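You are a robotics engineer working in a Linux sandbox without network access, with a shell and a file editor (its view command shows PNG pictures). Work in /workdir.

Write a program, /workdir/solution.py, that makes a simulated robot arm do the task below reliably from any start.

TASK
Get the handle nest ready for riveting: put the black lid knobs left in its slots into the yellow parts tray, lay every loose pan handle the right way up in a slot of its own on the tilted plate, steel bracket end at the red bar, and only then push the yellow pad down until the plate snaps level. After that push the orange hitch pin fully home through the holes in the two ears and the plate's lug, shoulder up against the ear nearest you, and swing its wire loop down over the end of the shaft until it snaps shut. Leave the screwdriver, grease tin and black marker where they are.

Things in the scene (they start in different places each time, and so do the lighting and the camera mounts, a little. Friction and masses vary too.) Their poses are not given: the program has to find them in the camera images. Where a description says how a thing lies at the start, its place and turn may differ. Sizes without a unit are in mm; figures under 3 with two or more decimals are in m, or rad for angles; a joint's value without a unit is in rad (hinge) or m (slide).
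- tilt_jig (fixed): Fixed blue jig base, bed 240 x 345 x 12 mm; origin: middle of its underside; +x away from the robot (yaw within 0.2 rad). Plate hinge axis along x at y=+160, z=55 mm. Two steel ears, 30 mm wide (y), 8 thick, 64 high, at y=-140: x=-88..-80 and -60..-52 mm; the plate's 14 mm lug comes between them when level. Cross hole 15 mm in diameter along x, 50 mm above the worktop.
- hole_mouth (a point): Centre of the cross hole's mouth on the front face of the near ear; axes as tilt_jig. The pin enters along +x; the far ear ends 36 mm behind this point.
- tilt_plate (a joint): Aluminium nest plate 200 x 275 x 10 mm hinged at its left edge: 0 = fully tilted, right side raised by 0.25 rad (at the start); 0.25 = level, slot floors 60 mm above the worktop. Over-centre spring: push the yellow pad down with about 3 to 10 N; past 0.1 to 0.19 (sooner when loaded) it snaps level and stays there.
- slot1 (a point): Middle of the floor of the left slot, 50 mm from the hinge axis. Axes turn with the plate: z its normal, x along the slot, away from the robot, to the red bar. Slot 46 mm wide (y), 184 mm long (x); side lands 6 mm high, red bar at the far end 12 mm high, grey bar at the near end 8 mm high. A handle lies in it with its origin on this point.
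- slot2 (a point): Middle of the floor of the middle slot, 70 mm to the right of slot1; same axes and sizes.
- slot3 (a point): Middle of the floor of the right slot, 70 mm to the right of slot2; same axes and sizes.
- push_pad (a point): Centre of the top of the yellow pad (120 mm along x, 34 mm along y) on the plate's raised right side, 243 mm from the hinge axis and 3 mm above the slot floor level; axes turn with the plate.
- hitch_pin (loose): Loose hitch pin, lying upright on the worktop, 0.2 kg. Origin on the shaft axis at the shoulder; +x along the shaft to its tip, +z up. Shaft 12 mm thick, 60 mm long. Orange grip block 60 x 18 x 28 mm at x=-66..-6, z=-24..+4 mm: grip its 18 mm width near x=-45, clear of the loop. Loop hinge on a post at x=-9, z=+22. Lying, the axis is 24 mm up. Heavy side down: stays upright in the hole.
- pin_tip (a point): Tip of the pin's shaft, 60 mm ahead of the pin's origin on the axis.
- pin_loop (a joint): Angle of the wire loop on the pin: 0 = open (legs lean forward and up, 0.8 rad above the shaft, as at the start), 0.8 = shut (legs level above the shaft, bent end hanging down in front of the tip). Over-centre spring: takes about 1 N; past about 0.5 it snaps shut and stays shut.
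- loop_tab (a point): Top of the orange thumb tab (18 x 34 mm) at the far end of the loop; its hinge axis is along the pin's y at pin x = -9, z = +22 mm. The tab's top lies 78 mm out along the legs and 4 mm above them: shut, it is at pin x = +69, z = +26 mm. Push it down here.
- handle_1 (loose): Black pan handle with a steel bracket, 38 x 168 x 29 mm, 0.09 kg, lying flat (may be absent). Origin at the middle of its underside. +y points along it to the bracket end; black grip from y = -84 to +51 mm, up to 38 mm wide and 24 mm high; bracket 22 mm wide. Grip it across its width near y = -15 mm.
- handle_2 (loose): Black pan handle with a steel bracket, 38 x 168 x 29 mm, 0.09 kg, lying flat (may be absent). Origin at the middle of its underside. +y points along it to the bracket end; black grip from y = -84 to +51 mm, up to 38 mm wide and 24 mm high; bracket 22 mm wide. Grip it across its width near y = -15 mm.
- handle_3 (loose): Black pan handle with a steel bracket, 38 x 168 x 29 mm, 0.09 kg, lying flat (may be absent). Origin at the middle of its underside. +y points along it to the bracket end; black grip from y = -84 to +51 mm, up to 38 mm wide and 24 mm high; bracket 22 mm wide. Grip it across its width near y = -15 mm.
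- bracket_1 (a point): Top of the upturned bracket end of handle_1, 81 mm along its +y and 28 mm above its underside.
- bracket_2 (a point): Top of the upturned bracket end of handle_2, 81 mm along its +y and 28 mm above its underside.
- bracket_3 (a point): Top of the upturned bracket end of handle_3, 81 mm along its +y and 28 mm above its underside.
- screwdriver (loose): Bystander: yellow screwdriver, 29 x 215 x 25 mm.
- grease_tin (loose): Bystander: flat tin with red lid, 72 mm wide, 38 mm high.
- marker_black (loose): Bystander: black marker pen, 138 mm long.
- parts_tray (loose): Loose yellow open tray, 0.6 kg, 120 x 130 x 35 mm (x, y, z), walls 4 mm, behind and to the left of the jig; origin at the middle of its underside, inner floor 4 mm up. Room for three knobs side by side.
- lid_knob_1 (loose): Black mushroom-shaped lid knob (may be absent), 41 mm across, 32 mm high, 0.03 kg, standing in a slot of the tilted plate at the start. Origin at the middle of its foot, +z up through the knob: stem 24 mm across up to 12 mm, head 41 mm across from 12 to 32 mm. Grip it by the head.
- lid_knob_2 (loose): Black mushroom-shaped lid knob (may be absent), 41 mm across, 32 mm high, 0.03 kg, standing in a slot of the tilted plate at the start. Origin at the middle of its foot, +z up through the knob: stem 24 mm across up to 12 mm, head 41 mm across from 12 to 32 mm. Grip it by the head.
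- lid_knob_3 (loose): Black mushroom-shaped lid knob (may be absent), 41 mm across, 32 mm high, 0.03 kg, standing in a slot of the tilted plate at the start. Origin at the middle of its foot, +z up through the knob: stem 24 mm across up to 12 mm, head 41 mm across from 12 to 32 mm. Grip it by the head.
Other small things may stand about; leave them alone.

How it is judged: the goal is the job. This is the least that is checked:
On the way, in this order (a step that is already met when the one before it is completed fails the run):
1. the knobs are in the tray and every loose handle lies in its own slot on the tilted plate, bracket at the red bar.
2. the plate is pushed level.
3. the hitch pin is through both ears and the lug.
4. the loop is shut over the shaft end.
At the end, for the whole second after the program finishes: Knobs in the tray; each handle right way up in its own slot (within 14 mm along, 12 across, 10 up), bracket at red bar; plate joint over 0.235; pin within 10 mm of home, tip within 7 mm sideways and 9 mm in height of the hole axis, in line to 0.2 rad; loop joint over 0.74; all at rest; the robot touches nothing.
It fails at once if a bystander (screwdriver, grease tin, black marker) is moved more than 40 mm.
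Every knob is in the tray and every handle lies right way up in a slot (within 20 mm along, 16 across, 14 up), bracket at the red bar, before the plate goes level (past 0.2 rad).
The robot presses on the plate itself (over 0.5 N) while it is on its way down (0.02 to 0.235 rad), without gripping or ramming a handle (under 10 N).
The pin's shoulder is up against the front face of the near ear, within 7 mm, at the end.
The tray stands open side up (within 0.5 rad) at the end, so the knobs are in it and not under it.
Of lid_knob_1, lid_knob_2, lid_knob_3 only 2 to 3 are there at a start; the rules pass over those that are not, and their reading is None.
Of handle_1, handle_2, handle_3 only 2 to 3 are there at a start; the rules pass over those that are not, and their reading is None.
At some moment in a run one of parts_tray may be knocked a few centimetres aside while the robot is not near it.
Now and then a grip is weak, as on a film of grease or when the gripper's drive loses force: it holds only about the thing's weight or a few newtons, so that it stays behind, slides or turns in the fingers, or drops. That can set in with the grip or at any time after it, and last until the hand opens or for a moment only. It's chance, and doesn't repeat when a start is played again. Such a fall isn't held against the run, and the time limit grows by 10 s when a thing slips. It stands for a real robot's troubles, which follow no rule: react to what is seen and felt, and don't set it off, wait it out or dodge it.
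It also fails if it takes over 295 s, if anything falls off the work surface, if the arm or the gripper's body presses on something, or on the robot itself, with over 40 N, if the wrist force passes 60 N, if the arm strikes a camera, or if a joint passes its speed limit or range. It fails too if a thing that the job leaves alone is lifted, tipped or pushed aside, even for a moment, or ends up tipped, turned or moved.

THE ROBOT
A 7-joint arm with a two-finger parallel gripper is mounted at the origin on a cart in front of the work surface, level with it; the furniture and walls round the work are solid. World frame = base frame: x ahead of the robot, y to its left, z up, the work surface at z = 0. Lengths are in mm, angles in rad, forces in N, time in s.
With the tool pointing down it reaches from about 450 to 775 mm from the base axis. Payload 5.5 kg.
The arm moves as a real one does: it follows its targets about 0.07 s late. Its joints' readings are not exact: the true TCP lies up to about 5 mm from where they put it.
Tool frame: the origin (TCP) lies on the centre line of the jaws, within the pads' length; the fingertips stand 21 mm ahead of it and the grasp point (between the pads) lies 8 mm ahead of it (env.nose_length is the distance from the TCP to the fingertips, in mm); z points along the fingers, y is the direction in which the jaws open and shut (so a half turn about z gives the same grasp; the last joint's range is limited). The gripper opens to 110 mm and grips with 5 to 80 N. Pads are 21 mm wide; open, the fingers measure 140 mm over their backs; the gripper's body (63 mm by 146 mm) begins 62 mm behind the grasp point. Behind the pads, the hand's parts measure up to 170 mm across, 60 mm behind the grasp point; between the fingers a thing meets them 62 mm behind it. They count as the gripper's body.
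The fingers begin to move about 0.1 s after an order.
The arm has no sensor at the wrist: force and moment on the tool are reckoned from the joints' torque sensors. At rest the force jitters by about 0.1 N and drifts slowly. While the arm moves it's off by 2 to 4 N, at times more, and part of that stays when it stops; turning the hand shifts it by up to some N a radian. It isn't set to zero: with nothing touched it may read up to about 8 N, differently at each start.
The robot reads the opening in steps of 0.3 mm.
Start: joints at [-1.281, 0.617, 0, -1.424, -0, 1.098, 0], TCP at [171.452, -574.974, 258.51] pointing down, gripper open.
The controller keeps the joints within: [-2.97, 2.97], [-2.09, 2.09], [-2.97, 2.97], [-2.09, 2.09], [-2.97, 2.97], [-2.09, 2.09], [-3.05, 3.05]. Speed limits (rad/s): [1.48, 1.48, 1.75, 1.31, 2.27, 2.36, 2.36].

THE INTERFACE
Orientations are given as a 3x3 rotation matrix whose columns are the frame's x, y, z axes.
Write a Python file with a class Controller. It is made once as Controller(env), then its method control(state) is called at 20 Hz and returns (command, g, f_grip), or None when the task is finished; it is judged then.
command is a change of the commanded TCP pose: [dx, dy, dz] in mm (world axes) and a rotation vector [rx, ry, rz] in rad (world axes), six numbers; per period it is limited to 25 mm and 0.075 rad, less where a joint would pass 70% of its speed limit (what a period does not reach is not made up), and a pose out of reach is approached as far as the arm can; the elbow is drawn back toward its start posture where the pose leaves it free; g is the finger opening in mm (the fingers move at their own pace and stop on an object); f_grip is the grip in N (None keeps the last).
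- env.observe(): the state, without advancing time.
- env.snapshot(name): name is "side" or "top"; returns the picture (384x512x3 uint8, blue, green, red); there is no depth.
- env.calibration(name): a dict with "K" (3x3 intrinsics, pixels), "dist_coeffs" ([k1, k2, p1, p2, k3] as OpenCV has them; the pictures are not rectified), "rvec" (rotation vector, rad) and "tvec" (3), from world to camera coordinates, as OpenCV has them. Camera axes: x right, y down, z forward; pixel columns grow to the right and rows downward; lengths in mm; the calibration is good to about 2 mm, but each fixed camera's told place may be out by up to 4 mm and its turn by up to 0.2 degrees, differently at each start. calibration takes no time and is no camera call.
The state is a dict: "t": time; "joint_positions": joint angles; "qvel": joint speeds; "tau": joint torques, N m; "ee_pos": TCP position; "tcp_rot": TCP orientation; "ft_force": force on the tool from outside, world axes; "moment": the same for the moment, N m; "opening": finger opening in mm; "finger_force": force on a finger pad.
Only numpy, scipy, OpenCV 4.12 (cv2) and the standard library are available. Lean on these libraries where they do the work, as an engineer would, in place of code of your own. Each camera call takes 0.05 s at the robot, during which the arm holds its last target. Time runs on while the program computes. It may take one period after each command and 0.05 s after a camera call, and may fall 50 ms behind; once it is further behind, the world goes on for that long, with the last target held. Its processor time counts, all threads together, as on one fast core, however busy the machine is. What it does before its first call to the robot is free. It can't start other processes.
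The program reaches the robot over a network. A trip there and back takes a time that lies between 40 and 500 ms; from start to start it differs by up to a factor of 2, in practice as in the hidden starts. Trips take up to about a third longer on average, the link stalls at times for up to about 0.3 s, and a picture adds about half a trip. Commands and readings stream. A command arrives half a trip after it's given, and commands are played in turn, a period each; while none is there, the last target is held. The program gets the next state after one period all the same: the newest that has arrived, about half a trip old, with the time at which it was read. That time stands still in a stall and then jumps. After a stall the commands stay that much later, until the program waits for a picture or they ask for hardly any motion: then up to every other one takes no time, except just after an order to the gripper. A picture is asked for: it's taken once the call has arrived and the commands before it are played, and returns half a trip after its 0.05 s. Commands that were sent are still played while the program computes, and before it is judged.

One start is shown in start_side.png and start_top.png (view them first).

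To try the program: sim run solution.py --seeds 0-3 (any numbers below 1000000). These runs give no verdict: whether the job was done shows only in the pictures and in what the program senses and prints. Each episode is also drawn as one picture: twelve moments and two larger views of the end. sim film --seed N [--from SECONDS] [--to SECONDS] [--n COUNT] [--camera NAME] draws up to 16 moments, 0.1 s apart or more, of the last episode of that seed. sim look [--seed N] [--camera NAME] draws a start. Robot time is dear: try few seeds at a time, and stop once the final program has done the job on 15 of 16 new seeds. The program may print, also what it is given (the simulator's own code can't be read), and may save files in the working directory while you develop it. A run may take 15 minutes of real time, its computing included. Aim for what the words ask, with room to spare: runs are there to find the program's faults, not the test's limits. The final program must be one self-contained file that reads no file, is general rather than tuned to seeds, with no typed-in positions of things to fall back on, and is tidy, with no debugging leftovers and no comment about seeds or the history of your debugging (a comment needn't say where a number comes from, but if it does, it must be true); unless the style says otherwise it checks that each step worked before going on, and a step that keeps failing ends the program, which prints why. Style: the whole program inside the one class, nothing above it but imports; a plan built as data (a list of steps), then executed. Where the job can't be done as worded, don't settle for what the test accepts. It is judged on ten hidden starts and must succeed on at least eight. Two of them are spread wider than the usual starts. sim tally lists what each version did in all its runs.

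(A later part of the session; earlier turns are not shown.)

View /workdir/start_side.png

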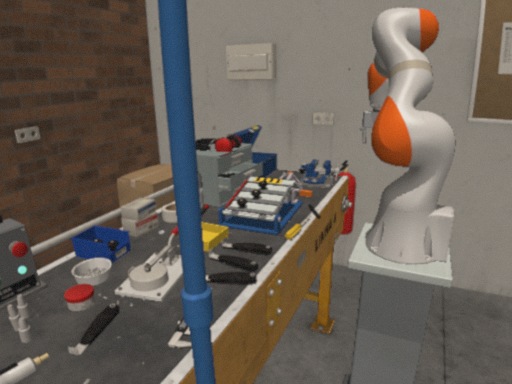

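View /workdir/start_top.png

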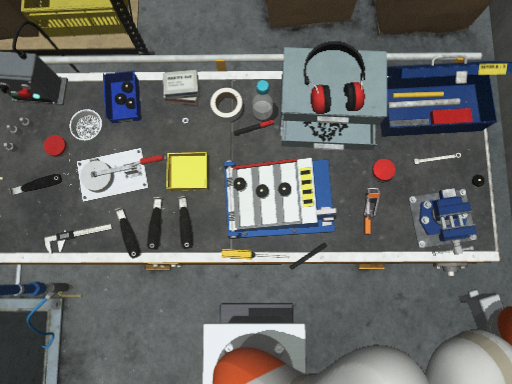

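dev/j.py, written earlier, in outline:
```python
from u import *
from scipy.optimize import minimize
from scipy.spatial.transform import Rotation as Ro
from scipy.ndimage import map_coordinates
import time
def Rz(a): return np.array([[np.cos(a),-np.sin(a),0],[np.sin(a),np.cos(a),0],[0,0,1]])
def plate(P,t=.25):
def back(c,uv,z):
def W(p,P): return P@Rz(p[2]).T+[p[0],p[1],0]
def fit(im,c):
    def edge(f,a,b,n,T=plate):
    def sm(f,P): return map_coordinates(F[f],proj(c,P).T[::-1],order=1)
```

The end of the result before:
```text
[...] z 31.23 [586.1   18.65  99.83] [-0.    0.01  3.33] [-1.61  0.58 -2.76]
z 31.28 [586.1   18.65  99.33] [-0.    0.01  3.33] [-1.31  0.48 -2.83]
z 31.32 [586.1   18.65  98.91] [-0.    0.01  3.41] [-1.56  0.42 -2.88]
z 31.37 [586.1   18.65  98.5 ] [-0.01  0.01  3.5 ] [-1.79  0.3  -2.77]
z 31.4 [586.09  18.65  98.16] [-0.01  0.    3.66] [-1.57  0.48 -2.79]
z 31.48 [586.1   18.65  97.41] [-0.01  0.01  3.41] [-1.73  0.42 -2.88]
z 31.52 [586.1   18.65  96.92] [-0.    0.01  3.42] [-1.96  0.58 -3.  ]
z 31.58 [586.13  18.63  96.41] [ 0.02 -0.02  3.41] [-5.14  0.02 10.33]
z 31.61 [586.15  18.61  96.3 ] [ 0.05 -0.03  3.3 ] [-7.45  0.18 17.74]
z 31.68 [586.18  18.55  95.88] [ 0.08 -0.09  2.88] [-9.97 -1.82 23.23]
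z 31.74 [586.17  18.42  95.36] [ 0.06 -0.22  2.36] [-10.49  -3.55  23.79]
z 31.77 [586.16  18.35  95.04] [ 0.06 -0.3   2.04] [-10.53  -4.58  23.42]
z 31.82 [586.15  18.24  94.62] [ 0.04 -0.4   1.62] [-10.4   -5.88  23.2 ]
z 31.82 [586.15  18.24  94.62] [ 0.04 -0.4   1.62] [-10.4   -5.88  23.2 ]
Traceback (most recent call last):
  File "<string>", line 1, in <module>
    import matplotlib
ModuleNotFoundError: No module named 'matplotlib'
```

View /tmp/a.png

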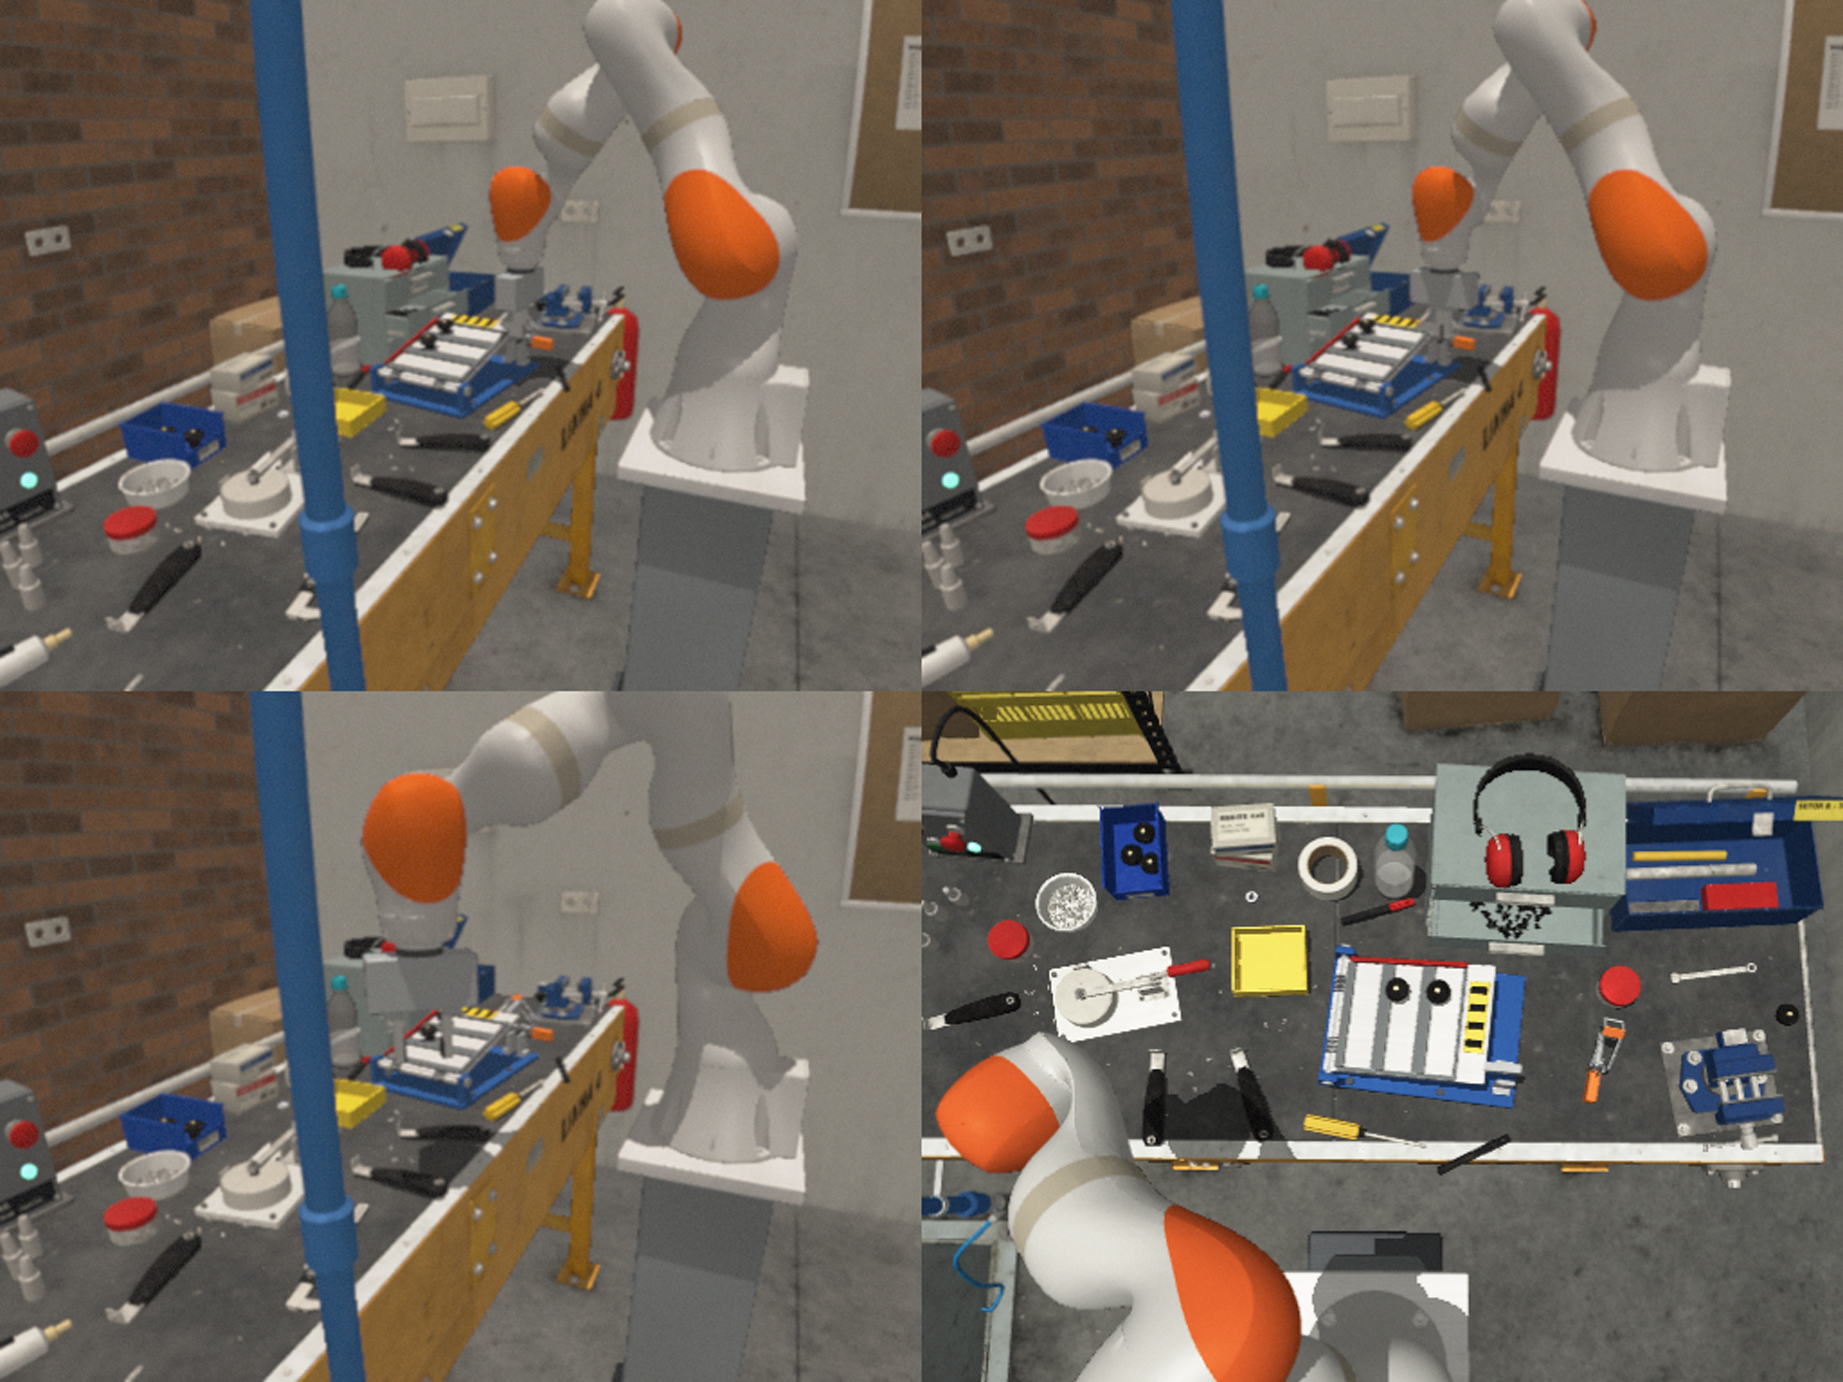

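```bash
cd /workdir/dev; cat > h.py <<'E'
from j import *
np.set_printoptions(precision=2,suppress=True,linewidth=200)
H=[];Pn=[]
for k in range(12):
    d=load(k);c=d['cal']['top'];im=np.mean(d['top'],0).astype('f4')
    r=rect(im,c,16,330,600,120,440);g=r.max(2);t=np.median(g)
    m=cv2.morphologyEx((g<.62*t).astype('u1'),cv2.MORPH_OPEN,np.ones((15,15)))
    n,l,st,_=cv2.connectedComponentsWithStats(m)
    for i in range(1,n):
        if st[i,4]<1500: continue
        P=np.array([600,440])-np.argwhere(l==i);mu=P.mean(0);v=np.linalg.svd(P-mu,full_matrices=False)[2][0];v*=np.sign(v[0])
        X,Y=np.meshgrid(np.arange(120,-90,-1/3),np.arange(30,-30,-1/3),indexing='ij')
        f=lambda mu:cv2.remap(im,proj(c,W([*mu,np.arctan2(v[1],v[0])],np.stack([X,Y,X*0+16],-1))).astype('f4'),None,cv2.INTER_CUBIC)
        H.append(f(mu)); print(k,t.round(),np.percentile(g[l==i],[10,50,90]),mu,np.arctan2(v[1],v[0]).round(2))
a=tile([((h.clip(0,255)/255)**.6*255).astype('u1') for h in H[:10]+H[-10:]],10);a[::30,::4]=(0,255,0)
cv2.imwrite('/tmp/a.png',a)
o=[cv2.resize(load(k)['side'][0][110:290,130:370],None,fx=4,fy=4,interpolation=cv2.INTER_CUBIC) for k in(0,5,9)]+[cv2.resize(load(0)['top'][0][60:240,130:370],None,fx=4,fy=4,interpolation=cv2.INTER_CUBIC)]
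cv2.imwrite('/tmp/b.png',tile(o,2))
E
python3 h.py
```

View /tmp/a.png

View /tmp/b.png

```text
0 82.0 [25.66 30.53 38.79] [442.71 212.86] 0.36
0 82.0 [24.27 30.79 38.03] [434.13 384.78] 0.01
1 82.0 [24.12 28.36 34.53] [449.02 250.06] 0.58
1 82.0 [25.16 30.08 37.63] [422.06 346.23] 0.16
2 83.0 [24.28 31.16 37.58] [439.84 299.43] 0.24
2 83.0 [21.88 28.38 35.  ] [425.64 404.56] 0.13
2 83.0 [25.65 30.72 38.88] [426.65 169.98] 0.35
3 96.0 [25.74 34.26 42.71] [456.82 296.46] 0.02
3 96.0 [24.43 32.3  41.59] [419.52 421.41] -0.05
4 85.0 [20.49 30.17 40.97] [452.57 289.23] -0.18
4 85.0 [21.65 31.18 41.92] [449.39 366.14] 0.12
5 94.0 [25.29 31.25 38.84] [465.62 283.53] -0.42
5 94.0 [25.51 33.14 40.95] [449.87 394.45] 0.29
6 83.0 [32.19 37.11 42.16] [451.24 273.81] 0.16
6 83.0 [35.14 38.28 41.75] [450.05 160.02] 0.06
6 83.0 [30.13 34.68 41.35] [431.05 367.06] 0.32
7 76.0 [20.72 24.79 32.21] [495.19 193.38] -0.03
7 76.0 [19.81 26.62 33.36] [459.   377.04] 0.12
8 94.0 [43.21 46.55 51.42] [469.21 260.19] 0.01
8 94.0 [44.65 48.41 51.94] [435.73 165.2 ] -0.16
9 101.0 [24.93 32.   41.16] [453.09 348.07] 0.06
9 101.0 [26.61 35.53 44.29] [435.87 224.87] -0.24
10 89.0 [23.66 31.65 39.95] [447.15 417.56] 0.08
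10 89.0 [22.98 29.14 36.28] [444.64 339.12] 0.03
11 78.0 [19.37 27.8  42.98] [465.19 319.3 ] -0.09
11 78.0 [22.22 30.02 41.75] [440.84 210.9 ] 0.17
11 78.0 [21.73 28.32 39.46] [424.45 402.39] 0.22
```

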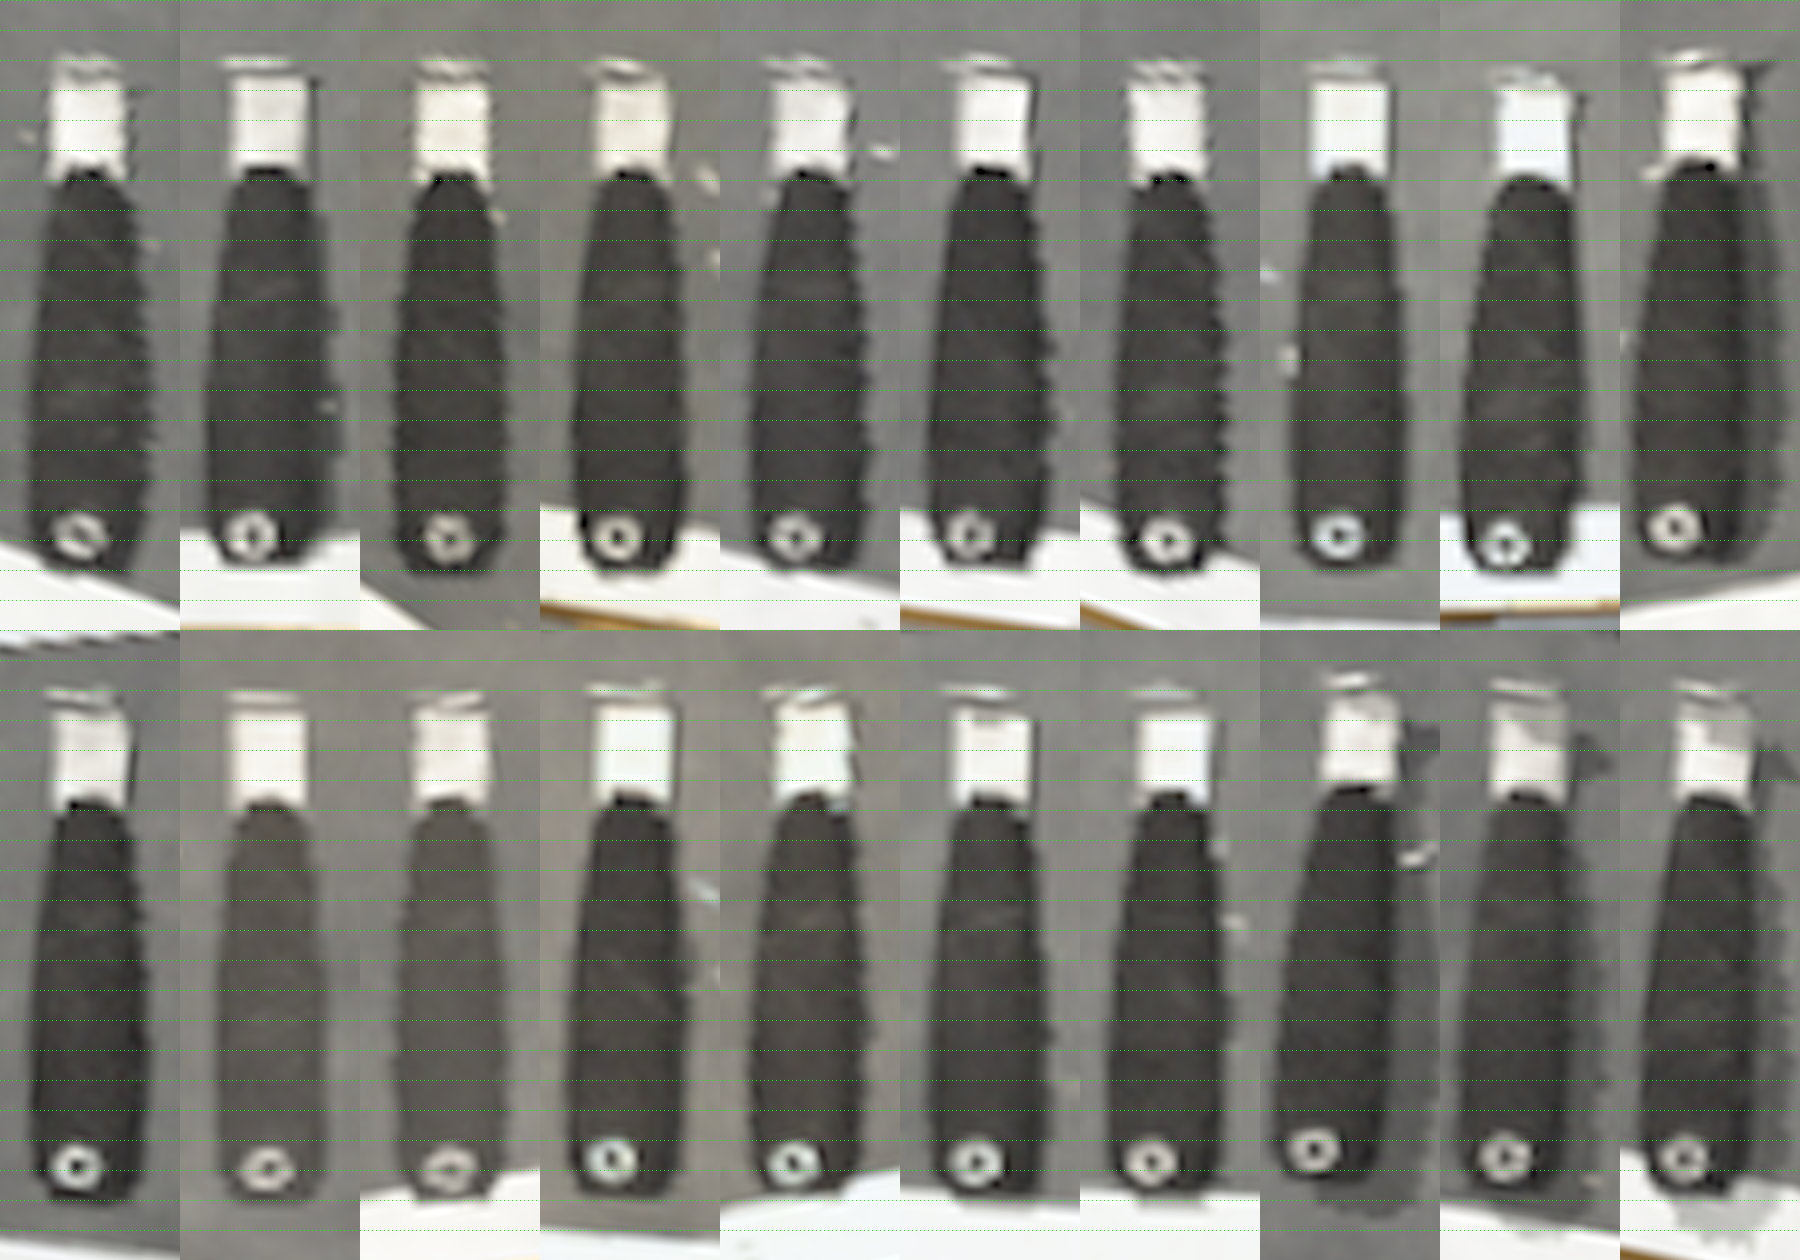

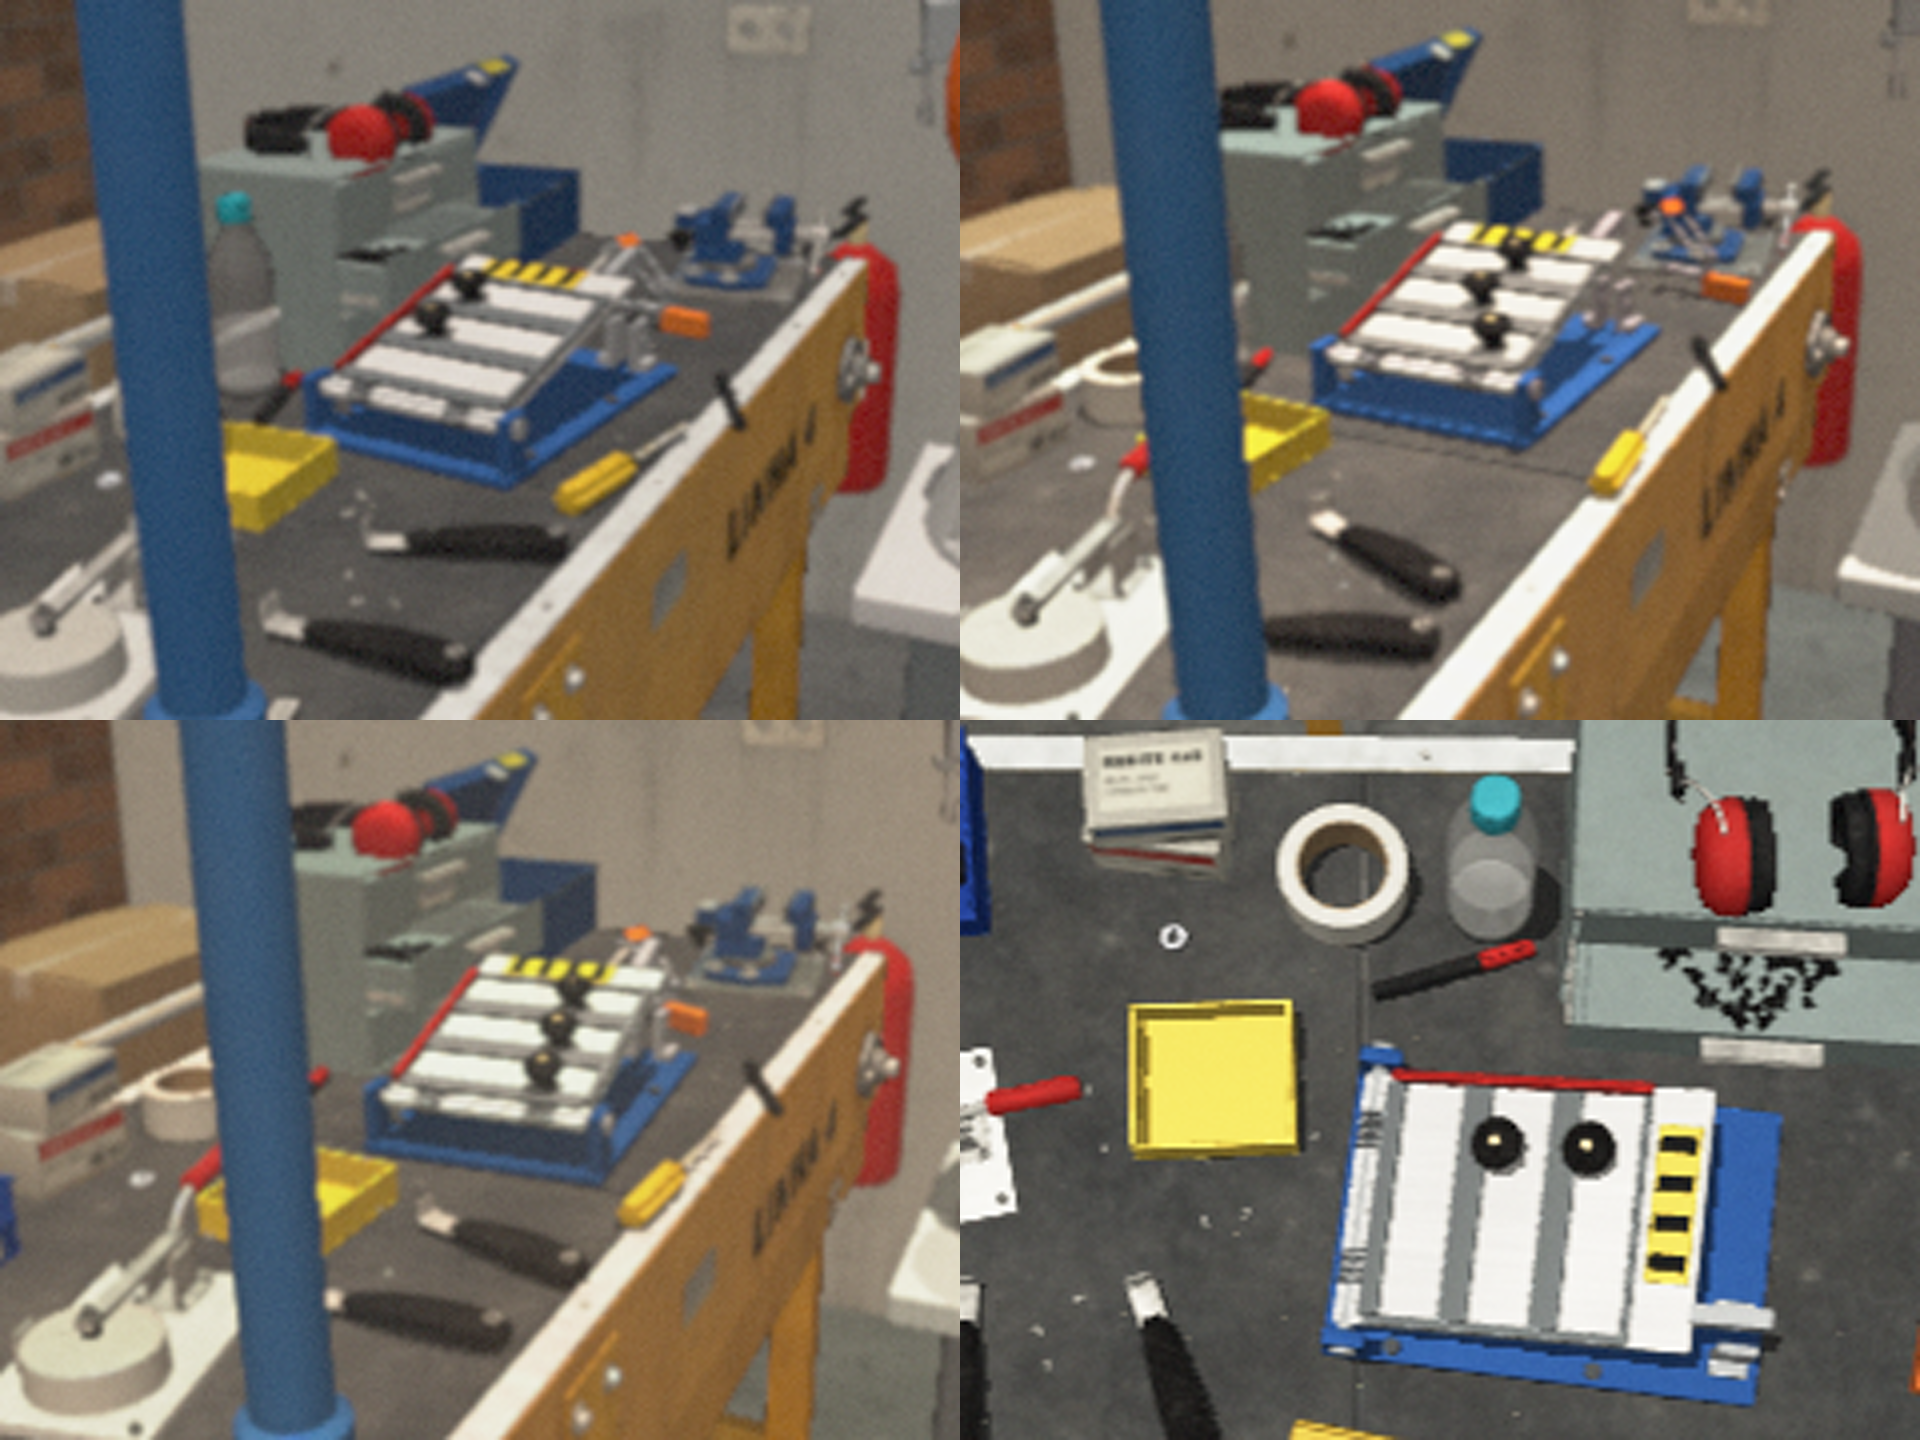

